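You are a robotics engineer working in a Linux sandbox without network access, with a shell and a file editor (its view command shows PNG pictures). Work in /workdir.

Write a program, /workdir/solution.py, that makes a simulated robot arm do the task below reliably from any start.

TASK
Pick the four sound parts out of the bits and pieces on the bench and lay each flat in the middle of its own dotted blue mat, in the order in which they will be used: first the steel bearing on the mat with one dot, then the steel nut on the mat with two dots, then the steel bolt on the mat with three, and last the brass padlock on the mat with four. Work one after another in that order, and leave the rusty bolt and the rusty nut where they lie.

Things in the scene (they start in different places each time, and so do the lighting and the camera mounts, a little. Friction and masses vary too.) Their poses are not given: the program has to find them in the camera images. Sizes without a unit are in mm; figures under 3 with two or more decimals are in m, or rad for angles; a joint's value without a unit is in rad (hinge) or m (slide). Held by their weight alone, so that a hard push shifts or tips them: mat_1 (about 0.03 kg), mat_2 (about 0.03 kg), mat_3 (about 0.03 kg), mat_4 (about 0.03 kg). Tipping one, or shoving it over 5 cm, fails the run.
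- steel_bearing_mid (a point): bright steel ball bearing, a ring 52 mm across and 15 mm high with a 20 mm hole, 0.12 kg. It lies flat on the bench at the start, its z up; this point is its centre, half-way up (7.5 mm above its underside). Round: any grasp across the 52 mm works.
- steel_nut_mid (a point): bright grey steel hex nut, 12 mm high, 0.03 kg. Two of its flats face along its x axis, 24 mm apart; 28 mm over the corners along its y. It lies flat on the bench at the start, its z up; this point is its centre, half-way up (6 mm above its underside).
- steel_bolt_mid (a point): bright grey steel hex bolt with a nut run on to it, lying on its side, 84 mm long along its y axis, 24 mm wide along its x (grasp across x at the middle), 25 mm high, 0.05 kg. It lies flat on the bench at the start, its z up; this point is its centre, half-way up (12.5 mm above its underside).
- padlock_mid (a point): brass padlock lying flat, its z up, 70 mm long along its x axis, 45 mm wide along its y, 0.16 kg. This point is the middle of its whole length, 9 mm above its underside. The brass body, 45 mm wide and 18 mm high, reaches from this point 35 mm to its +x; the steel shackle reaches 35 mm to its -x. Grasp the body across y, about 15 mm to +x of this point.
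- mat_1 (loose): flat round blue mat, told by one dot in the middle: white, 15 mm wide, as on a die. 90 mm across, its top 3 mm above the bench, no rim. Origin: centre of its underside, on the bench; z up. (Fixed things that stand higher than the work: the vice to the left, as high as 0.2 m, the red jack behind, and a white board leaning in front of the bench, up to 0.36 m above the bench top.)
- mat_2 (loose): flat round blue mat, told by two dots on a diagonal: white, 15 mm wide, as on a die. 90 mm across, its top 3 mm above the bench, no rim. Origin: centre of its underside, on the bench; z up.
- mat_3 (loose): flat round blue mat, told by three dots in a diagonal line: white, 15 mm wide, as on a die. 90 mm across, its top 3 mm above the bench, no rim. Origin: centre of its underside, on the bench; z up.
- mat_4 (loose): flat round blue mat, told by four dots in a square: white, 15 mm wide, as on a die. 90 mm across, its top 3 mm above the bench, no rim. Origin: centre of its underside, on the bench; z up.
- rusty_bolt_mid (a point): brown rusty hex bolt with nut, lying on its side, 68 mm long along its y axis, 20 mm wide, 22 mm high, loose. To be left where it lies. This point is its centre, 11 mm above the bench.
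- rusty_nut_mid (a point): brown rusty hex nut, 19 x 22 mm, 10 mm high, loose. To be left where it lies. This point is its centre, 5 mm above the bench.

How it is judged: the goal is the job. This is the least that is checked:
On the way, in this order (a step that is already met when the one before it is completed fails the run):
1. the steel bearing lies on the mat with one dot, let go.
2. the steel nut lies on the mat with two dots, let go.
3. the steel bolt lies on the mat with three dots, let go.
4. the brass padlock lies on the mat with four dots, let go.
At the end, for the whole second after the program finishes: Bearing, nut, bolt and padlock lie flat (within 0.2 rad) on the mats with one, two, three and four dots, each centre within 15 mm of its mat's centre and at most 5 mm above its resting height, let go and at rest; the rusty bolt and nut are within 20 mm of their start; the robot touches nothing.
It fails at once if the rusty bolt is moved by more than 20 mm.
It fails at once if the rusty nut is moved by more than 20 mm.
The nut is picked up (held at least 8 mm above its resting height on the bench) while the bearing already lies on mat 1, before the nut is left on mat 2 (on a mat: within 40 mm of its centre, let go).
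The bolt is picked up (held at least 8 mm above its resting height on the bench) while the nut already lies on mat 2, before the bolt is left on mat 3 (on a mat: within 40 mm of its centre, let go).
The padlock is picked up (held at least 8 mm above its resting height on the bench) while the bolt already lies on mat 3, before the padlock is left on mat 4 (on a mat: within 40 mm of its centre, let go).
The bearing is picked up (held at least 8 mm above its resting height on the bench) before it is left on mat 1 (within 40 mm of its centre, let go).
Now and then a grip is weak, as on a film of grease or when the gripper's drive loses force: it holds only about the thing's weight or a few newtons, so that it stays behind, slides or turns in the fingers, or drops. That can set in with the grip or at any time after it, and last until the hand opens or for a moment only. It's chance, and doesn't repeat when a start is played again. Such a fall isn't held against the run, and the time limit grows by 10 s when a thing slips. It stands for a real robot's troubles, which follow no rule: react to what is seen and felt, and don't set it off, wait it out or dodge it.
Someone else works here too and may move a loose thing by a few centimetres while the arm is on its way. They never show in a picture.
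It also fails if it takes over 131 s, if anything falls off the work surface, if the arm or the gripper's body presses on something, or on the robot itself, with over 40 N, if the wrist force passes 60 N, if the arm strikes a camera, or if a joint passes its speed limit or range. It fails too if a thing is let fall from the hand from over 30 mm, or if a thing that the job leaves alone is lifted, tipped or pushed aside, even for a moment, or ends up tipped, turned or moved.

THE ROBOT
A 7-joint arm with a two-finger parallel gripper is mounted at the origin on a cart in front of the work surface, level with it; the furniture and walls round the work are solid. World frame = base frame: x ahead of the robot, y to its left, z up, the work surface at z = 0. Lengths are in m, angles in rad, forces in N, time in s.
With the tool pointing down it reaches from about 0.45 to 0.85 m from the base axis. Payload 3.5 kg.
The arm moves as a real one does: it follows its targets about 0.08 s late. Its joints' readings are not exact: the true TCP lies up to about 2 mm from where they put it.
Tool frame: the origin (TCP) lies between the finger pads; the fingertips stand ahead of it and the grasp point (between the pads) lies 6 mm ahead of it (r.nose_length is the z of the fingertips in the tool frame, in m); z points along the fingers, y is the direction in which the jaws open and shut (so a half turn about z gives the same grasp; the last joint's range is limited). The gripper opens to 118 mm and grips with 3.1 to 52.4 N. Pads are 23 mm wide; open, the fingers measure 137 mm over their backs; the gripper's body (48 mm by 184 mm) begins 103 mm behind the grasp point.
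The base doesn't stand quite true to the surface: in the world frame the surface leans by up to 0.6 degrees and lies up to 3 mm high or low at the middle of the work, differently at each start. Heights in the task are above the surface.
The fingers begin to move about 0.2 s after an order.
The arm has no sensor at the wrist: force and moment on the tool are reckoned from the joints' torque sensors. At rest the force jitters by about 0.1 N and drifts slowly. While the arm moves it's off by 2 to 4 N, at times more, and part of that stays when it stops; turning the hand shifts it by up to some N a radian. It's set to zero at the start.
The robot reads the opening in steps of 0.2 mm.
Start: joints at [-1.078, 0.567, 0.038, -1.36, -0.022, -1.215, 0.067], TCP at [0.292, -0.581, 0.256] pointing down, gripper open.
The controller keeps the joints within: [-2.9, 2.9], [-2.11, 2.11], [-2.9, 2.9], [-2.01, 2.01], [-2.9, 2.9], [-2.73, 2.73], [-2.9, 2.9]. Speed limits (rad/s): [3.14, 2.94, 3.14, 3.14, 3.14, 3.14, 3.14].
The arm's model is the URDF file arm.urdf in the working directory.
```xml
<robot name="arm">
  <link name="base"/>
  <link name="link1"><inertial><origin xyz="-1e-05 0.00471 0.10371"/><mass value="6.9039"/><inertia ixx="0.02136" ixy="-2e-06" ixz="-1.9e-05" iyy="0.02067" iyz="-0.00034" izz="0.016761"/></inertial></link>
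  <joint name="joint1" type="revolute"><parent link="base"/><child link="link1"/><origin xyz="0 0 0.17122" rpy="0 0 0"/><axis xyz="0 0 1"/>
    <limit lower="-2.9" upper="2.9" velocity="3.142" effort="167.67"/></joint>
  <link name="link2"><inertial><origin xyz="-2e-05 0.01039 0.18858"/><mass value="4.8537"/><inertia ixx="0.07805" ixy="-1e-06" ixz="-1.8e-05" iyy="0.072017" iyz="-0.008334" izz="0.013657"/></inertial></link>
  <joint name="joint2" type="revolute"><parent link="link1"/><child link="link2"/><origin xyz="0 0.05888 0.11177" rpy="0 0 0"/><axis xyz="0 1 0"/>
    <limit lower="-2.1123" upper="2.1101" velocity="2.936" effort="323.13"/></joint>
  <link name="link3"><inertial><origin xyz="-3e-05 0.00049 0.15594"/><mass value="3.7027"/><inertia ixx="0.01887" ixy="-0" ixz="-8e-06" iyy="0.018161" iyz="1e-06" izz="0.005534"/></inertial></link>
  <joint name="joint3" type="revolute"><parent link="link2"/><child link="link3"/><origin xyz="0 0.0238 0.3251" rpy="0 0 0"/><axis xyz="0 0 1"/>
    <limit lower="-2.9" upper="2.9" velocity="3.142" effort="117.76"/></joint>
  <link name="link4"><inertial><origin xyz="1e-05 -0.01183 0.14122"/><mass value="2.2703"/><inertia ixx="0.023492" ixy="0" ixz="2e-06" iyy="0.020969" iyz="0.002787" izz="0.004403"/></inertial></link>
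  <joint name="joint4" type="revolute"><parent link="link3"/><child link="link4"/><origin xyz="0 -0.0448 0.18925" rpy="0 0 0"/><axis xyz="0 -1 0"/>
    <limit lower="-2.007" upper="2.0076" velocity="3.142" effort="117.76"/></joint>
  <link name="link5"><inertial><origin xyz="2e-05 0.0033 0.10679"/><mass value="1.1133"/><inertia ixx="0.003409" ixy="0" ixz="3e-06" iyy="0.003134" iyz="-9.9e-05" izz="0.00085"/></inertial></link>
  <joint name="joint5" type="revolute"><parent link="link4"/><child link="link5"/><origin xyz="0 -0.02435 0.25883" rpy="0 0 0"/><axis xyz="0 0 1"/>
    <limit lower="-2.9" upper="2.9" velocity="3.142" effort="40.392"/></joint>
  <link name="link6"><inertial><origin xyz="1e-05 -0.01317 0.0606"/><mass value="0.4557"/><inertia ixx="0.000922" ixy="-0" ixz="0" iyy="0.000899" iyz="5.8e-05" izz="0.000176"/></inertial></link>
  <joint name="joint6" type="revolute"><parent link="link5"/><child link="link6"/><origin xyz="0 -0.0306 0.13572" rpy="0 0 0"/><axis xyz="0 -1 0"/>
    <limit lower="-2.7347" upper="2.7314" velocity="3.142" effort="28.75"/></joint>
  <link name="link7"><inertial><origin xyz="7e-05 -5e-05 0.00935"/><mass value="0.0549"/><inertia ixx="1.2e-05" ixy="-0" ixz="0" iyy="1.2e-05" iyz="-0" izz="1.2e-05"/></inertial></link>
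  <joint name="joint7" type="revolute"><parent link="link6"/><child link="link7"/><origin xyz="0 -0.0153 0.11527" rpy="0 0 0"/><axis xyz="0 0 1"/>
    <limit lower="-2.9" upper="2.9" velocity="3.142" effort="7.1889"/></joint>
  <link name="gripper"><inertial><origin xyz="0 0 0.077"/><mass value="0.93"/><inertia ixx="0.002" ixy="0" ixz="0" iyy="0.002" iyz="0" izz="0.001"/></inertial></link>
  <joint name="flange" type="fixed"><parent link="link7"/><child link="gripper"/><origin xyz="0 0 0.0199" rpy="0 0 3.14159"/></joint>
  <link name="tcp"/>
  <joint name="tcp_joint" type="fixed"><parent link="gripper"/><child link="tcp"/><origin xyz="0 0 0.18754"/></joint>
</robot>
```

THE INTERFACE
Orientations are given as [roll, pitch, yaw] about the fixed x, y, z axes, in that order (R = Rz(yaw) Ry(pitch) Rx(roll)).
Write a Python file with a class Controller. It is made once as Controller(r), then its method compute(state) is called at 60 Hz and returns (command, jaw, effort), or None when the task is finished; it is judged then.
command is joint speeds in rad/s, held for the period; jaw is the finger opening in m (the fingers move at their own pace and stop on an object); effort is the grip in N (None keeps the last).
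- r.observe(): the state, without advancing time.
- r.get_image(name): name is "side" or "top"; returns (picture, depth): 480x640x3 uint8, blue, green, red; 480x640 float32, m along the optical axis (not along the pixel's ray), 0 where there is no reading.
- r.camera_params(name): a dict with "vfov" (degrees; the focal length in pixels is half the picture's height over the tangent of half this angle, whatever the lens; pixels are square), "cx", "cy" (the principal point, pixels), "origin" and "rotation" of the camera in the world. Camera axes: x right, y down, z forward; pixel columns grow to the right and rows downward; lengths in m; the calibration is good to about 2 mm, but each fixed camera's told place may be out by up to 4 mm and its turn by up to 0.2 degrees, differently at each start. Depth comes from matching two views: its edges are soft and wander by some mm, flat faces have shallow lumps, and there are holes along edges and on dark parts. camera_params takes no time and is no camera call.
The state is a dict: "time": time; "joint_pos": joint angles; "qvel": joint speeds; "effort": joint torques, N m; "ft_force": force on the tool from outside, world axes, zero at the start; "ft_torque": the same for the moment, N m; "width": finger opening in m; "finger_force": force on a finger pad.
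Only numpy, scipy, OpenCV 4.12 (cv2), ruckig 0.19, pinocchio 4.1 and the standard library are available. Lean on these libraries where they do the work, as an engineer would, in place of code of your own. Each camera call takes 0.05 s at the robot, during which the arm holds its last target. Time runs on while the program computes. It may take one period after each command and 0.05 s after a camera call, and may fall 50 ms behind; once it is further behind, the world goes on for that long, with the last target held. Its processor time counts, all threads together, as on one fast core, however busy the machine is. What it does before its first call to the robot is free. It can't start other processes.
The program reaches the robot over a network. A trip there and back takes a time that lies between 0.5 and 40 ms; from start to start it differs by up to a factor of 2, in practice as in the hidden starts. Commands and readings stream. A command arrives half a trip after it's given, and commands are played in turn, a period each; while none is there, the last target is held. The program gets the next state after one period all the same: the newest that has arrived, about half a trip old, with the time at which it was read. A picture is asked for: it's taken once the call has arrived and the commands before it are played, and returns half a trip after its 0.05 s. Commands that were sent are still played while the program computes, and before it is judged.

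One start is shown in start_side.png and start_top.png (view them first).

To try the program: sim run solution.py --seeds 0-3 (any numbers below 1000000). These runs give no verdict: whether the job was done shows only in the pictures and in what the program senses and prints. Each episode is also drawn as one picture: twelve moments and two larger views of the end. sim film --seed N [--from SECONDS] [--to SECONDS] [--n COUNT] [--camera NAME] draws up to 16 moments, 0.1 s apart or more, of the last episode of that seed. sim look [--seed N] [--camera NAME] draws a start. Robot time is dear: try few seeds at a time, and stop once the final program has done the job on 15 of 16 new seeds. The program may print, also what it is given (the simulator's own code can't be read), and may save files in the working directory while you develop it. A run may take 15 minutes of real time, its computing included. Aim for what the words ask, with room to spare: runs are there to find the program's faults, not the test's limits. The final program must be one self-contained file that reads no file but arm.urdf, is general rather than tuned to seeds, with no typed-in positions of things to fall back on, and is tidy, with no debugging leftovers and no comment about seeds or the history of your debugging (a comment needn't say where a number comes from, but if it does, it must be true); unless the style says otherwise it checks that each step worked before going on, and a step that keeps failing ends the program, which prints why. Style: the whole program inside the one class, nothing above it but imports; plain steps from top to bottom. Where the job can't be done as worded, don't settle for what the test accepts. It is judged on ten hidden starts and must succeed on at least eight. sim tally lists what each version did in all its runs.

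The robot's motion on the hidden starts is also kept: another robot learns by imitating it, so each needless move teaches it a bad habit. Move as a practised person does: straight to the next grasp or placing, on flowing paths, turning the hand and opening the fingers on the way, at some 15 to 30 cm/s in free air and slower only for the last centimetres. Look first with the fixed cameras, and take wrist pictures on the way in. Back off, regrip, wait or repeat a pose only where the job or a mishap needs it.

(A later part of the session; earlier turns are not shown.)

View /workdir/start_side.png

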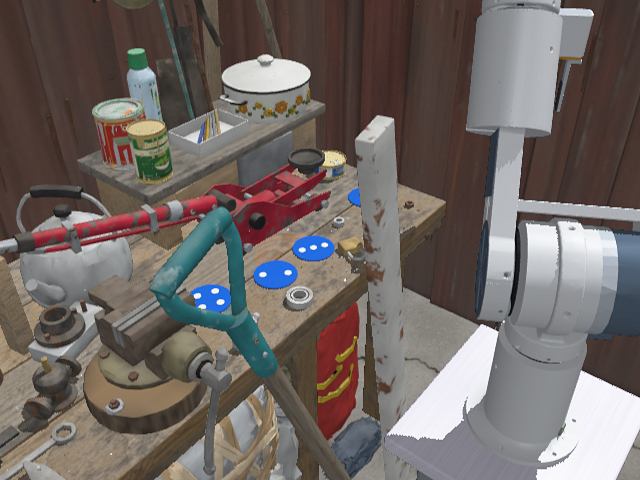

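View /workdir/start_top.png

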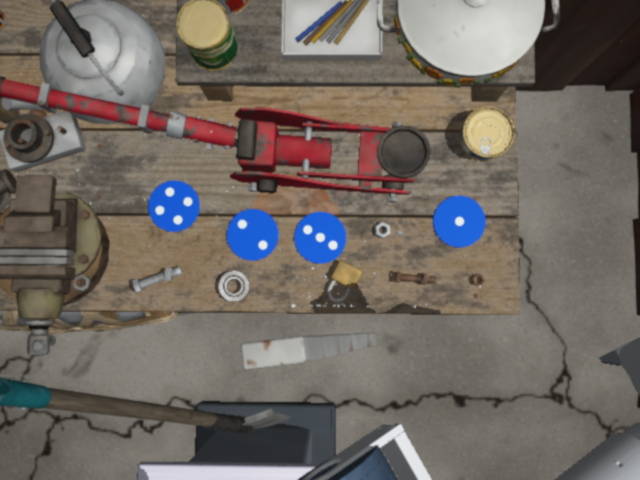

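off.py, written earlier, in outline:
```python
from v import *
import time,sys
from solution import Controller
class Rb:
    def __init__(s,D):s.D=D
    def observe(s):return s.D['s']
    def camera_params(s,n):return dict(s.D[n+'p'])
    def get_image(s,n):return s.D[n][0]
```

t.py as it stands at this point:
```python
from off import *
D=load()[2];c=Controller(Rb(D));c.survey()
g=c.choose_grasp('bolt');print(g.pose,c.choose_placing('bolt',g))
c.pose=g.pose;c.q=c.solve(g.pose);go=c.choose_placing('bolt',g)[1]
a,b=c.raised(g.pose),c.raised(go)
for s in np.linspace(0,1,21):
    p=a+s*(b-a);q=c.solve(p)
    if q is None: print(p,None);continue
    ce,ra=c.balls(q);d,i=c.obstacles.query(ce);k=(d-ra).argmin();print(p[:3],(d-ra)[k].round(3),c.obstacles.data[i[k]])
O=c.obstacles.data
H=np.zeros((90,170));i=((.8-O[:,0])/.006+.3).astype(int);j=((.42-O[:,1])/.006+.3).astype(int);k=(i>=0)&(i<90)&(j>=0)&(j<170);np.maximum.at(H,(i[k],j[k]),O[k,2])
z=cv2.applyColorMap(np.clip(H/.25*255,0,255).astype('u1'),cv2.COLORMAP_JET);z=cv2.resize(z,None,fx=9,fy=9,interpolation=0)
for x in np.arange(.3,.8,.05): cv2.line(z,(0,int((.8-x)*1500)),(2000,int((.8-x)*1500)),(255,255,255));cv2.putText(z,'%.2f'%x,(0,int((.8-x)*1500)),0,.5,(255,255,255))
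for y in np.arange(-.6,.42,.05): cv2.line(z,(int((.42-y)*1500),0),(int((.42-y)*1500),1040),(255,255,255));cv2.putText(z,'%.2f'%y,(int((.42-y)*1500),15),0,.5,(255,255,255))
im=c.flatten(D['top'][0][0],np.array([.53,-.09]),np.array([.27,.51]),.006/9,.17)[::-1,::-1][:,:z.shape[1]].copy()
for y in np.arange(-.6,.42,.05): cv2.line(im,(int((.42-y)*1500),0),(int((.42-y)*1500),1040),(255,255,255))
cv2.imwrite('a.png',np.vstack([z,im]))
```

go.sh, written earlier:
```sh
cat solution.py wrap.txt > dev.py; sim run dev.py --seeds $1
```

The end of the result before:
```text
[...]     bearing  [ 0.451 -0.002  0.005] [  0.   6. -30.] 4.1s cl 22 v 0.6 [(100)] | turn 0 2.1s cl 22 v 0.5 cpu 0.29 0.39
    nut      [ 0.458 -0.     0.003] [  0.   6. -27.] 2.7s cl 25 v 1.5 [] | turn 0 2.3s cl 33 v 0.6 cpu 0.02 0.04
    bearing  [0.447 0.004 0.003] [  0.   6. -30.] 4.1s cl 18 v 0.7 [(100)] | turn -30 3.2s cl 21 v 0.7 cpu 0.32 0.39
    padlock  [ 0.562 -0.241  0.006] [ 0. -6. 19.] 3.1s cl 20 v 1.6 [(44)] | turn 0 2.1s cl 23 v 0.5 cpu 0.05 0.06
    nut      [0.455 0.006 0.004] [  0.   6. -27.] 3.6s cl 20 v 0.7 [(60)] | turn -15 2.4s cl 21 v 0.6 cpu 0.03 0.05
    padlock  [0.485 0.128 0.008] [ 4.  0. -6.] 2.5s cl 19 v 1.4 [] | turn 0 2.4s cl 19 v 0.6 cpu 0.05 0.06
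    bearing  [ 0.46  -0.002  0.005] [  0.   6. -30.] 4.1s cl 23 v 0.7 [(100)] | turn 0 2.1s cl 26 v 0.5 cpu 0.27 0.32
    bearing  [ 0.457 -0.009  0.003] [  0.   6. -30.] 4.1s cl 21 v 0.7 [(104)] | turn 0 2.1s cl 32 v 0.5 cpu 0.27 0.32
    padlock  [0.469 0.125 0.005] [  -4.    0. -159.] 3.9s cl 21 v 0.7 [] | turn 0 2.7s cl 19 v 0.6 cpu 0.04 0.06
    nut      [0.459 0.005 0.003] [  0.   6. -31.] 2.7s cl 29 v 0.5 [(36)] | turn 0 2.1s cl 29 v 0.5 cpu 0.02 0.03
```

```bash
cd /workdir; rm L/*; sh go.sh 0-7 | grep -v "is laid"
```

```text
seed 0: ran (31.12 s, 0.46 s of it while the program computed)
  peaks (forces smoothed over 0.04 s; joint_speed as a share of its limit): {'wrist_N': 15.66, 'joint_speed': 0.5}
  printed:
     10.1 s  the grip on the nut gave way at once: gripping again
     11.1 s  the bearing is seen 3.7 mm from its mat's centre
     18.4 s  the nut is seen 1.0 mm from its mat's centre
     27.7 s  the bolt is seen 1.7 mm from its mat's centre
     29.7 s  the padlock is seen 1.3 mm from its mat's centre
     29.7 s  all four parts are seen in the middle of their mats
    L/469584742.pk bias [2.5 0.3] plane [-0.0002  0.0049  0.0028] 3.3 t 12.8 w80 | 6.7 a 0.0 w51 | 9.5 a 0.0 w52 | 10.1 c -2.1 w24 | 11.1 a 0.0 w52 | 14.5 a 0.0 w24 | 18.7 a 0.0 w46 | 21.3 a 0.0 w23 | 24.5 a 0.0 w72 | 27.9 a 0.0 w45 | 29.7 a 0.0 w63
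seed 1: ran (30.86 s, 0.61 s of it while the program computed)
  peaks (forces smoothed over 0.04 s; joint_speed as a share of its limit): {'wrist_N': 14.63, 'joint_speed': 0.51}
  printed:
     13.4 s  the bearing is seen 3.5 mm from its mat's centre
     18.7 s  the nut is seen 4.0 mm from its mat's centre
     23.8 s  the bolt is seen 2.7 mm from its mat's centre
     29.4 s  the padlock is seen 2.1 mm from its mat's centre
     29.4 s  all four parts are seen in the middle of their mats
    L/50470525.pk bias [-0.   4.8] plane [-0.0062  0.0008 -0.0013] 4.9 t 8.7 w80 | 7.9 a 0.0 w51 | 10.4 a 0.0 w52 | 13.5 a 0.0 w24 | 16.9 a 0.0 w46 | 20.6 a 0.0 w23 | 23.8 a 0.0 w72 | 27.3 a 0.0 w45 | 29.4 a 0.0 w63
seed 2: ran (36.46 s, 0.55 s of it while the program computed)
  peaks (forces smoothed over 0.04 s; joint_speed as a share of its limit): {'wrist_N': 13.36, 'joint_speed': 0.51}; upsets: ['steel_bearing was moved 19 mm at 1.7 s']
  printed:
      9.2 s  the bearing is seen 19.3 mm from its mat's centre
      9.2 s     [dbg] bearing [ 0.547 -0.139  0.   ] -> [ 0.563 -0.149  0.   ] hand [0.466 0.004 0.002]
     16.8 s  the bearing is seen 3.3 mm from its mat's centre
     23.9 s  the nut is seen 0.6 mm from its mat's centre
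     30.4 s  the bolt is seen 2.4 mm from its mat's centre
     35.0 s  the padlock is seen 1.4 mm from its mat's centre
     35.0 s  all four parts are seen in the middle of their mats
    L/765289378.pk bias [5.6 0.3] plane [0.0051 0.009  0.0002] 3.9 t 10.2 w80 | 6.5 a 0.0 w48 | 9.2 c 0.0 w52 | 11.9 a 0.0 w80 | 14.2 a 0.0 w51 | 17.0 a 0.0 w52 | 20.7 a 0.0 w24 | 24.1 a 0.0 w46 | 27.4 a 0.0 w23 | 30.4 a 0.0 w72 | 33.3 a 0.0 w45 | 35.0 a 0.0 w63
seed 3: ran (9.02 s, 0.62 s of it while the program computed)
  peaks (forces smoothed over 0.04 s; joint_speed as a share of its limit): {'wrist_N': 22.28, 'joint_speed': 0.22}; upsets: ['steel_bearing was moved 25 mm at 2.6 s']
  printed:
      6.9 s  the jaws missed the bearing (opening 1 mm)
    Stopped at 7.5 s: there is no clear path for the arm
    L/688596453.pk bias [0. 0.] plane [ 0.0119 -0.0002 -0.001 ] 5.2 t 9.0 w80
seed 4: ran (29.2 s, 0.66 s of it while the program computed)
  peaks (forces smoothed over 0.04 s; joint_speed as a share of its limit): {'wrist_N': 15.24, 'joint_speed': 0.5}
  printed:
      9.1 s  the bearing is seen 3.9 mm from its mat's centre
     16.0 s  the nut is seen 2.8 mm from its mat's centre
     20.3 s  the bolt is seen 2.8 mm from its mat's centre
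     27.7 s  the padlock is seen 0.5 mm from its mat's centre
     27.7 s  all four parts are seen in the middle of their mats
    L/271736877.pk bias [-3.6  0.5] plane [-0.0009 -0.0031  0.0024] 3.1 t 12.4 w80 | 6.5 a 0.0 w51 | 9.3 a 0.0 w52 | 12.1 a 0.0 w24 | 16.2 a 0.0 w46 | 18.9 a 0.0 w22 | 23.1 a 0.0 w72 | 26.0 a 0.0 w45 | 27.7 a 0.0 w63
seed 5: ran (29.75 s, 1.1 s of it while the program computed)
  peaks (forces smoothed over 0.04 s; joint_speed as a share of its limit): {'wrist_N': 13.35, 'joint_speed': 0.5}
  printed:
     19.9 s  the bearing is seen 0.6 mm from its mat's centre
     20.1 s  the nut is seen 0.9 mm from its mat's centre
     22.0 s  the bolt is seen 1.4 mm from its mat's centre
     28.4 s  the padlock is seen 0.5 mm from its mat's centre
     28.4 s  all four parts are seen in the middle of their mats
    L/346255417.pk bias [0.9 0.9] plane [-0.0025  0.011  -0.0011] 5.0 t 8.9 w80 | 7.6 a 0.0 w51 | 10.3 a 0.0 w52 | 12.9 a 0.0 w24 | 16.5 a 0.0 w46 | 20.1 a 0.0 w23 | 24.0 a 0.0 w72 | 26.6 a 0.0 w45 | 28.4 a 0.0 w63
seed 6: ran (29.68 s, 0.65 s of it while the program computed)
  peaks (forces smoothed over 0.04 s; joint_speed as a share of its limit): {'wrist_N': 20.78, 'joint_speed': 0.5}
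  printed:
     10.9 s  the bearing is seen 1.5 mm from its mat's centre
     17.3 s  the nut is seen 2.4 mm from its mat's centre
     25.9 s  the bolt is seen 3.5 mm from its mat's centre
     28.3 s  the padlock is seen 0.6 mm from its mat's centre
     28.3 s  all four parts are seen in the middle of their mats
    L/549722876.pk bias [ 1.8 -0.8] plane [-0.0036  0.0003  0.0026] 4.8 t 12.6 w80 | 8.2 a 0.0 w51 | 11.1 a 0.0 w52 | 13.8 a 0.0 w24 | 17.5 a 0.0 w46 | 20.4 a 0.0 w23 | 23.4 a 0.0 w72 | 26.1 a 0.0 w45 | 28.3 a 0.0 w63
seed 7: ran (29.2 s, 0.33 s of it while the program computed)
  peaks (forces smoothed over 0.04 s; joint_speed as a share of its limit): {'wrist_N': 12.81, 'joint_speed': 0.51}
  printed:
      7.5 s  the bearing is seen 4.9 mm from its mat's centre
      7.5 s     [dbg] bearing [ 0.567 -0.378 -0.262] -> [ 0.572 -0.376  0.   ] hand [ 0.523 -0.161  0.05 ]
     16.0 s  the nut is seen 2.9 mm from its mat's centre
     26.2 s  the bolt is seen 2.4 mm from its mat's centre
     27.8 s  the padlock is seen 1.1 mm from its mat's centre
     27.8 s  all four parts are seen in the middle of their mats
    L/31236480.pk bias [2.9 0.1] plane [0.011  0.0103 0.0035] 3.0 t 13.5 w80 | 5.7 a 0.0 w51 | 9.8 a 0.0 w52 | 12.7 a 0.0 w24 | 16.0 a 0.0 w46 | 18.8 a 0.0 w23 | 21.7 a 0.0 w72 | 24.8 a 0.0 w45 | 26.2 a 0.0 w63 | 27.8 a 0.0 w63
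seed 0 drawn, picture: /workdir/pics/film_37_0.png
seed 1 drawn, picture: /workdir/pics/film_37_1.png
seed 2 drawn, picture: /workdir/pics/film_37_2.png
seed 3 drawn, picture: /workdir/pics/film_37_3.png
seed 4 drawn, picture: /workdir/pics/film_37_4.png
seed 5 drawn, picture: /workdir/pics/film_37_5.png
seed 6 drawn, picture: /workdir/pics/film_37_6.png
seed 7 drawn, picture: /workdir/pics/film_37_7.png
8 run
```

```bash
cd /workdir; python3 - <<'E'
from off import *
for f,T in (('L/765289378.pk',1.7),('L/688596453.pk',2.6)):
    L,I,ev,cam=pickle.load(open(f,'rb'))
    c=Controller(Rb({'s':L[0][0],'top':[I[0][2]],'topp':cam}));c.survey();b=c.parts['bearing'];print(b,[round(i[0],2) for i in I][:4])
    for st,p,j in L[:330:9]:
        q=c.pose_of(st['joint_pos']);print('%.2f'%st['time'],q[:3],'dxy %.3f d %.3f'%(np.linalg.norm(q[:2]-b[:2]),np.linalg.norm(q[:3]+[0,0,.017]-[*b[:2],.0075])),[c.in_view(st['joint_pos'],b[:2],r) for r in (.056,.026,0,-.02)],'<<' if abs(st['time']-T)<.08 else '')
    print(L[-1][1],L[-1][0]['joint_pos'])
E
sim film --seed 3 --from 2 --to 5 --n 12 --camera top
```

View /workdir/pics/film_37_3.png

```text
[ 0.544 -0.245  0.   ] [0.0, 1.57, 3.94, 6.57]
0.00 [ 0.292 -0.58   0.238] dxy 0.419 d 0.487 [np.True_, np.True_, np.True_, np.True_] 
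0.43 [ 0.292 -0.58   0.238] dxy 0.419 d 0.487 [np.True_, np.True_, np.True_, np.True_] 
0.58 [ 0.295 -0.577  0.237] dxy 0.415 d 0.483 [np.True_, np.True_, np.True_, np.True_] 
0.73 [ 0.308 -0.56   0.226] dxy 0.393 d 0.459 [np.True_, np.True_, np.True_, np.True_] 
0.88 [ 0.329 -0.531  0.211] dxy 0.358 d 0.420 [np.True_, np.True_, np.True_, np.True_] 
1.03 [ 0.353 -0.5    0.193] dxy 0.319 d 0.378 [np.True_, np.True_, np.True_, np.True_] 
1.18 [ 0.376 -0.47   0.178] dxy 0.281 d 0.337 [np.True_, np.True_, np.True_, np.True_] 
1.33 [ 0.4   -0.44   0.163] dxy 0.243 d 0.298 [np.True_, np.True_, np.True_, np.True_] 
1.48 [ 0.423 -0.41   0.145] dxy 0.204 d 0.257 [np.True_, np.True_, np.True_, np.True_] 
1.71 [ 0.451 -0.37   0.123] dxy 0.156 d 0.204 [np.False_, np.True_, np.True_, np.True_] <<
1.86 [ 0.467 -0.351  0.11 ] dxy 0.131 d 0.177 [np.False_, np.False_, np.True_, np.True_] 
2.01 [ 0.491 -0.319  0.092] dxy 0.091 d 0.136 [np.False_, np.False_, np.True_, np.True_] 
2.16 [ 0.511 -0.287  0.073] dxy 0.053 d 0.099 [np.False_, np.False_, np.False_, np.False_] 
2.31 [ 0.528 -0.26   0.057] dxy 0.021 d 0.070 [np.False_, np.False_, np.False_, np.False_] 
2.46 [ 0.541 -0.247  0.045] dxy 0.004 d 0.055 [np.False_, np.False_, np.False_, np.True_] 
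2.61 [ 0.545 -0.245  0.028] dxy 0.001 d 0.038 [np.False_, np.False_, np.False_, np.True_] 
2.76 [ 0.546 -0.246  0.016] dxy 0.002 d 0.026 [np.False_, np.False_, np.False_, np.True_] 
2.91 [ 0.547 -0.246  0.014] dxy 0.003 d 0.023 [np.False_, np.False_, np.False_, np.True_] 
3.06 [ 0.546 -0.246  0.01 ] dxy 0.002 d 0.020 [np.False_, np.False_, np.False_, np.True_] 
3.21 [ 0.545 -0.246  0.006] dxy 0.001 d 0.016 [np.False_, np.False_, np.False_, np.True_] 
3.36 [ 0.545 -0.245  0.003] dxy 0.001 d 0.013 [np.False_, np.False_, np.False_, np.True_] 
3.51 [ 0.545 -0.245  0.002] dxy 0.001 d 0.011 [np.False_, np.False_, np.False_, np.True_] 
3.66 [ 0.545 -0.245  0.   ] dxy 0.001 d 0.010 [np.False_, np.False_, np.False_, np.True_] 
3.81 [ 0.545 -0.245 -0.001] dxy 0.001 d 0.008 [np.False_, np.False_, np.False_, np.True_] 
4.03 [ 0.545 -0.245 -0.001] dxy 0.001 d 0.008 [np.False_, np.False_, np.False_, np.True_] 
4.18 [ 0.545 -0.245 -0.001] dxy 0.001 d 0.008 [np.False_, np.False_, np.False_, np.True_] 
4.33 [ 0.544 -0.245  0.   ] dxy 0.000 d 0.010 [np.False_, np.False_, np.False_, np.True_] 
4.48 [ 0.544 -0.245  0.001] dxy 0.000 d 0.011 [np.False_, np.False_, np.False_, np.True_] 
4.63 [ 0.544 -0.245  0.003] dxy 0.000 d 0.012 [np.False_, np.False_, np.False_, np.True_] 
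4.78 [ 0.541 -0.245  0.015] dxy 0.003 d 0.024 [np.False_, np.False_, np.False_, np.True_] 
4.93 [ 0.542 -0.244  0.036] dxy 0.002 d 0.045 [np.False_, np.False_, np.False_, np.True_] 
5.08 [ 0.546 -0.236  0.05 ] dxy 0.010 d 0.060 [np.False_, np.False_, np.False_, np.True_] 
5.23 [ 0.547 -0.205  0.05 ] dxy 0.041 d 0.073 [np.False_, np.False_, np.False_, np.True_] 
5.38 [ 0.548 -0.169  0.05 ] dxy 0.076 d 0.097 [np.False_, np.False_, np.False_, np.True_] 
5.53 [ 0.549 -0.146  0.05 ] dxy 0.100 d 0.116 [np.False_, np.False_, np.True_, np.True_] 
5.68 [ 0.55  -0.139  0.037] dxy 0.106 d 0.116 [np.False_, np.False_, np.True_, np.True_] 
5.83 [ 0.547 -0.139  0.018] dxy 0.107 d 0.110 [np.False_, np.False_, np.True_, np.True_] 
[ 0.521  0.111  0.078  0.     0.    -0.101 -0.4  ] [ 0.536  0.674 -0.398 -1.768  0.358 -0.769  0.055]
[0.452 0.118 0.   ] [0.0, 2.4, 5.32]
0.00 [ 0.292 -0.58   0.238] dxy 0.716 d 0.758 [np.True_, np.True_, np.True_, np.True_] 
0.60 [ 0.292 -0.581  0.239] dxy 0.716 d 0.758 [np.True_, np.True_, np.True_, np.True_] 
0.75 [ 0.295 -0.576  0.238] dxy 0.712 d 0.753 [np.True_, np.True_, np.True_, np.True_] 
0.90 [ 0.306 -0.556  0.232] dxy 0.689 d 0.730 [np.True_, np.True_, np.True_, np.True_] 
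1.05 [ 0.325 -0.523  0.223] dxy 0.653 d 0.693 [np.True_, np.True_, np.True_, np.True_] 
1.20 [ 0.345 -0.487  0.214] dxy 0.614 d 0.653 [np.True_, np.True_, np.True_, np.True_] 
1.35 [ 0.364 -0.45   0.204] dxy 0.575 d 0.613 [np.True_, np.True_, np.True_, np.True_] 
1.50 [ 0.382 -0.414  0.194] dxy 0.536 d 0.573 [np.True_, np.True_, np.True_, np.True_] 
1.65 [ 0.4   -0.377  0.184] dxy 0.498 d 0.534 [np.True_, np.True_, np.True_, np.True_] 
1.80 [ 0.416 -0.34   0.173] dxy 0.459 d 0.494 [np.True_, np.True_, np.True_, np.True_] 
1.95 [ 0.431 -0.302  0.164] dxy 0.420 d 0.455 [np.True_, np.True_, np.True_, np.True_] 
2.10 [ 0.446 -0.264  0.156] dxy 0.382 d 0.416 [np.True_, np.True_, np.True_, np.True_] 
2.25 [ 0.458 -0.225  0.146] dxy 0.343 d 0.376 [np.True_, np.True_, np.True_, np.True_] 
2.40 [ 0.468 -0.186  0.135] dxy 0.304 d 0.336 [np.True_, np.True_, np.True_, np.True_] 
2.63 [ 0.476 -0.147  0.123] dxy 0.266 d 0.297 [np.False_, np.True_, np.True_, np.True_] <<
2.78 [ 0.481 -0.107  0.112] dxy 0.227 d 0.257 [np.False_, np.False_, np.False_, np.True_] 
2.93 [ 0.484 -0.066  0.1  ] dxy 0.186 d 0.216 [np.False_, np.False_, np.False_, np.False_] 
3.08 [ 0.484 -0.025  0.089] dxy 0.146 d 0.177 [np.False_, np.False_, np.False_, np.False_] 
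3.23 [0.48  0.015 0.078] dxy 0.106 d 0.138 [np.False_, np.False_, np.False_, np.True_] 
3.38 [0.473 0.056 0.067] dxy 0.066 d 0.101 [np.False_, np.False_, np.False_, np.True_] 
3.53 [0.463 0.092 0.057] dxy 0.028 d 0.072 [np.False_, np.False_, np.False_, np.True_] 
3.68 [0.456 0.114 0.049] dxy 0.005 d 0.059 [np.False_, np.False_, np.False_, np.True_] 
3.83 [0.454 0.119 0.033] dxy 0.002 d 0.043 [np.False_, np.False_, np.False_, np.True_] 
3.98 [0.452 0.119 0.017] dxy 0.001 d 0.027 [np.False_, np.False_, np.False_, np.True_] 
4.13 [0.452 0.119 0.013] dxy 0.002 d 0.022 [np.False_, np.False_, np.False_, np.True_] 
4.28 [0.453 0.119 0.01 ] dxy 0.002 d 0.020 [np.False_, np.False_, np.False_, np.True_] 
4.43 [0.453 0.118 0.007] dxy 0.001 d 0.016 [np.False_, np.False_, np.False_, np.True_] 
4.58 [0.453 0.118 0.004] dxy 0.001 d 0.013 [np.False_, np.False_, np.False_, np.True_] 
4.73 [0.453 0.118 0.002] dxy 0.001 d 0.012 [np.False_, np.False_, np.False_, np.True_] 
4.88 [0.453 0.118 0.001] dxy 0.001 d 0.010 [np.False_, np.False_, np.False_, np.True_] 
5.03 [ 0.453  0.118 -0.001] dxy 0.001 d 0.009 [np.False_, np.False_, np.False_, np.True_] 
5.18 [ 0.453  0.118 -0.002] dxy 0.001 d 0.007 [np.False_, np.False_, np.False_, np.True_] 
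5.42 [ 0.453  0.117 -0.002] dxy 0.001 d 0.008 [np.False_, np.False_, np.False_, np.True_] 
5.57 [ 0.453  0.117 -0.001] dxy 0.002 d 0.009 [np.False_, np.False_, np.False_, np.True_] 
5.72 [0.453 0.117 0.   ] dxy 0.001 d 0.010 [np.False_, np.False_, np.False_, np.True_] 
5.87 [0.453 0.117 0.001] dxy 0.001 d 0.010 [np.False_, np.False_, np.False_, np.True_] 
6.02 [0.453 0.117 0.001] dxy 0.001 d 0.011 [np.False_, np.False_, np.False_, np.True_] 
[ 0.452  0.118  0.001  0.     0.    -0.785 -0.4  ] [ 0.593  0.744 -0.401 -1.965  0.542 -0.537  0.601]
picture: /workdir/pics/part_1_3.png
```

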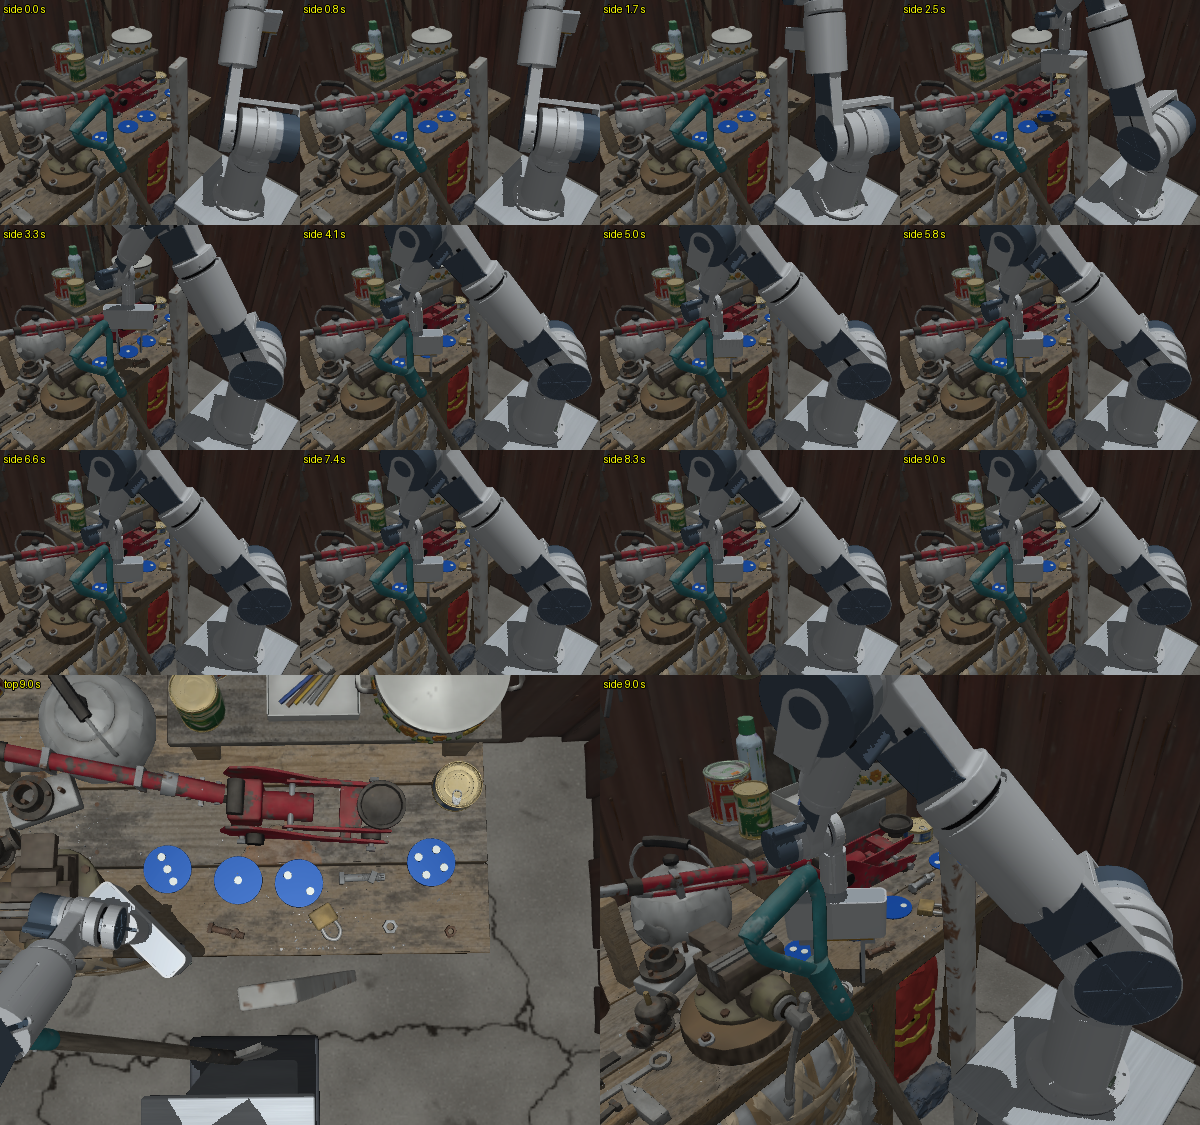

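```bash
cd /workdir; cat > t.py <<'E'
from off import *
L,I,ev,cam=pickle.load(open('L/688596453.pk','rb'))
c=Controller(Rb({'s':L[0][0],'top':[I[0][2]],'topp':cam}));c.survey();c.shape=c.arm_shape(.08)
c.pose=L[-1][1];c.q=c.solve(c.pose);o=c.route
def r(a,b):
    print('route',a,b,c.solve(a),c.solve(b),[ (lambda q:None if q is None else round(c.clearance(q),3))(c.solve(a+s*(b-a),spare=.012)) for s in np.linspace(0,1,15)]);return o(a,b)
c.route=r
try: next(c.draw_aside(c.pose[:2].copy(),.07))
except Exception as e: print(e)
for k,D in enumerate(load()[:14]):
    c=Controller(Rb(D));c.survey()
    for n,pt in c.PARTS.items():
        c.shape=c.arm_shape(pt.opening);g=c.choose_grasp(n);a,b=c.raised(c.pose),c.raised(g.pose);s=np.linspace(0,1,41)[:,None];out=[]
        for e,l in ((0,0),(0,.04),(0,.08),(.04,.08),(0,.14),(.08,.14),(0,.22),(0,-.07)):
            cu=a+s*(b-a);cu[:,:1]+=3*s*(1-s)*(e*(1-s)+l*s);Q=c.postures(cu,.012)
            if Q is None: out.append('  - ');continue
            d=[np.linalg.norm(p[:3]+[0,0,.01]-[*g.place[:2],0]) for p,q in zip(cu,Q) if c.in_view(q,g.place[:2],pt.radius*.5-.006)]
            out.append(('%3.0f'%(min(d)*100) if d else '  x')+('!' if min(map(c.clearance,Q))<.012 else ' '))
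        print(k,n.ljust(8),a[:2],b[:2],'yaw %4.0f'%np.degrees(b[5]),*out)
        c.pose=c.choose_placing(n,g)[1];c.q=c.solve(c.pose);c.parts[n][:2]=c.mats[n]
E
python3 t.py | sed 's/np.float64//g'
```

```text
route [ 0.452  0.118  0.047  0.     0.    -0.785 -0.4  ] [ 0.514  0.398  0.078  0.     0.    -0.785 -0.4  ] [ 0.602  0.651 -0.4   -1.957  0.421 -0.615  0.713] [ 0.929  0.839 -0.4   -1.424  0.364 -0.952  1.222] [(0.033), (0.013), (0.001), (-0.0), (-0.001), (-0.01), (-0.008), (-0.009), (-0.011), (-0.01), (-0.011), (-0.008), (-0.009), (0.002), (0.02)]
there is no clear path for the arm
0 bearing  [ 0.292 -0.58 ] [ 0.544 -0.245] yaw  -45  16   15   16   17   17   18   19!  19 
0 nut      [ 0.547 -0.139] [0.466 0.004] yaw   -8   8    7    7    7    7    7!   7!   x 
0 bolt     [ 0.572 -0.378] [ 0.476 -0.174] yaw   66   x    x   12   11    8!   8!   8!   x 
0 padlock  [0.581 0.113] [0.475 0.123] yaw    9   7    7    7    7!   7!   7!   8!   9 
1 bearing  [ 0.292 -0.58 ] [ 0.471 -0.304] yaw  -30  15   12   13   14   15   16   17   15 
1 nut      [ 0.546 -0.035] [ 0.474 -0.195] yaw  -10  12   13    7    7    7    7!   7!  10 
1 bolt     [0.593 0.109] [ 0.542 -0.247] yaw   56  15   14!  14!  14!  14!  15!  14!  16 
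1 padlock  [ 0.564 -0.388] [ 0.465 -0.43 ] yaw  -23   x    x    x    x    x    x    x    x 
2 bearing  [ 0.292 -0.58 ] [0.452 0.118] yaw  -45   -    -    -   26!  26!  27   13    - 
2 nut      [ 0.548 -0.027] [ 0.458 -0.307] yaw  -30  10   14   14   14    8    8!   9!  13 
2 bolt     [ 0.541 -0.14 ] [ 0.549 -0.236] yaw  -89   7    8    8    8!   8!   x!   8!   - 
2 padlock  [0.57  0.123] [ 0.477 -0.184] yaw -149   7    8!   7!   7!   7!   7!   8!   8 
3 bearing  [ 0.292 -0.58 ] [0.458 0.001] yaw  -30  20!  20!  21   21    9    9    9    - 
3 nut      [ 0.554 -0.145] [ 0.459 -0.181] yaw   -2   7    7    7    7    7    7!   8!   7 
3 bolt     [ 0.558 -0.377] [ 0.459 -0.413] yaw  -87   x    x    x    x    x    x    x    x 
3 padlock  [ 0.535 -0.02 ] [ 0.559 -0.249] yaw   -4  13   13!  14!  14!   8!   8!   8!  11 
4 bearing  [ 0.292 -0.58 ] [ 0.455 -0.004] yaw  -30  20!  21!  22!  22!   9    9    8    - 
4 nut      [ 0.538 -0.032] [ 0.463 -0.184] yaw  -12  12    8    7    7    7    7!   7!   8 
4 bolt     [ 0.54  -0.135] [ 0.537 -0.229] yaw   71   8    7    7    7!   7!   7!   7!   x 
4 padlock  [0.583 0.12 ] [ 0.474 -0.298] yaw   23   9!   8!   8!   8!   8!   8!   9!  10!
5 bearing  [ 0.292 -0.58 ] [ 0.455 -0.412] yaw  -75   9   10   11   11   13   14   15   11 
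5 nut      [ 0.541 -0.136] [ 0.463 -0.002] yaw  -27   7    7    7    7    7    7!   7!   x!
5 bolt     [0.577 0.099] [ 0.545 -0.23 ] yaw  -92   7!   7!   7!   7!   8!   8!   8!   7 
5 padlock  [ 0.57  -0.364] [0.481 0.123] yaw   -9  28   30!  31!  33!  10!  10!  10!   - 
6 bearing  [ 0.292 -0.58 ] [0.461 0.122] yaw  -60   -    -   26!  26!  26!  28!  13    - 
6 nut      [ 0.542 -0.135] [ 0.455 -0.311] yaw  -90  10   11    8    8    9    9!  12!  10 
6 bolt     [ 0.579 -0.394] [ 0.457 -0.186] yaw  -66  23   23   23   24   23   24!  24!  23 
6 padlock  [ 0.554 -0.031] [0.485 0.006] yaw   20   7    7    7    7    7    7!   8!   7 
7 bearing  [ 0.292 -0.58 ] [ 0.454 -0.424] yaw  -90  10   11   12   12   13   14   15    8 
7 nut      [ 0.568 -0.379] [0.463 0.13 ] yaw  -96  25   12   12   12!  13!  14!  14!   - 
7 bolt     [0.584 0.106] [0.46  0.013] yaw -105   7    7    8    8    8    8!   8!   6 
7 padlock  [ 0.546 -0.14 ] [ 0.568 -0.247] yaw -177   8    7    7!   7!   8!   8!   8!   9 
8 bearing  [ 0.292 -0.58 ] [0.451 0.001] yaw  -30  20!  21!  21   23    9    9    8    - 
8 nut      [ 0.56  -0.396] [0.447 0.123] yaw  -41  26   10    9    9    9!   9!   9!   - 
8 bolt     [0.58  0.109] [ 0.46 -0.42] yaw  -89  14   14   15!  15!  16!  16!  16!  15 
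8 padlock  [ 0.532 -0.035] [ 0.558 -0.243] yaw   19  15   15    9!   8!   8!   8!  10!  13 
9 bearing  [ 0.292 -0.58 ] [ 0.467 -0.185] yaw    0  16   16   17   18   19   19   20   18 
9 nut      [ 0.541 -0.022] [ 0.452 -0.413] yaw  -29  16   17   15   14   10   10   11   17 
9 bolt     [ 0.539 -0.144] [ 0.545 -0.224] yaw -101   7    8    x    x!   x!   x!   8!   7 
9 padlock  [ 0.577 -0.363] [0.483 0.131] yaw -150  35!  35!  36!  36!   9!   9!   8!  34 
10 bearing  [ 0.292 -0.58 ] [0.456 0.13 ] yaw  -75   -    -    -   24!  26!  26!  13    - 
10 nut      [ 0.56  -0.378] [ 0.466 -0.002] yaw  -15  22    9    8    8    7    7!   7!  21!
10 bolt     [ 0.541 -0.141] [ 0.458 -0.301] yaw   73  10    9    9   10   10   10   12!  11 
10 padlock  [0.576 0.11 ] [ 0.474 -0.196] yaw   -6   9    8    8!   8!   8!   8!   8!  10 
11 bearing  [ 0.292 -0.58 ] [ 0.458 -0.414] yaw  -90  11   12   13   13   14   15   16   10 
11 nut      [ 0.569 -0.385] [0.472 0.123] yaw  -61  25   11    9    9!  10!  10!  11!  24!
11 bolt     [ 0.552 -0.029] [ 0.473 -0.169] yaw -120   7    7    7    7!   7    7!   8!   7!
11 padlock  [ 0.553 -0.13 ] [0.485 0.011] yaw -161  14    8    7    7!   7!   7!   8!  14 
12 bearing  [ 0.292 -0.58 ] [0.456 0.133] yaw  -60   -    -    -   24!  26!  28   11    - 
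12 nut      [ 0.571 -0.383] [ 0.461 -0.297] yaw  -48   x    x    x    x    x    x!   x!   x 
12 bolt     [ 0.549 -0.023] [ 0.551 -0.225] yaw  -88   7    7    7!   8!   8!   8!   9!   7 
12 padlock  [ 0.554 -0.131] [ 0.475 -0.412] yaw -184   9    9   10   10!  11!  11!  12!  11 
13 bearing  [ 0.292 -0.58 ] [ 0.464 -0.309] yaw  -75  13   13   14   14   16   17   17   15 
13 nut      [ 0.575 -0.385] [0.459 0.004] yaw  -27   7    8    7    7!   7    7!   7!  22!
13 bolt     [ 0.555 -0.145] [ 0.453 -0.412] yaw  -68  18   18   16   16   15   15!  15!  15 
13 padlock  [0.589 0.102] [0.484 0.125] yaw   -6   8    8    8    8    8    8    8    9
```

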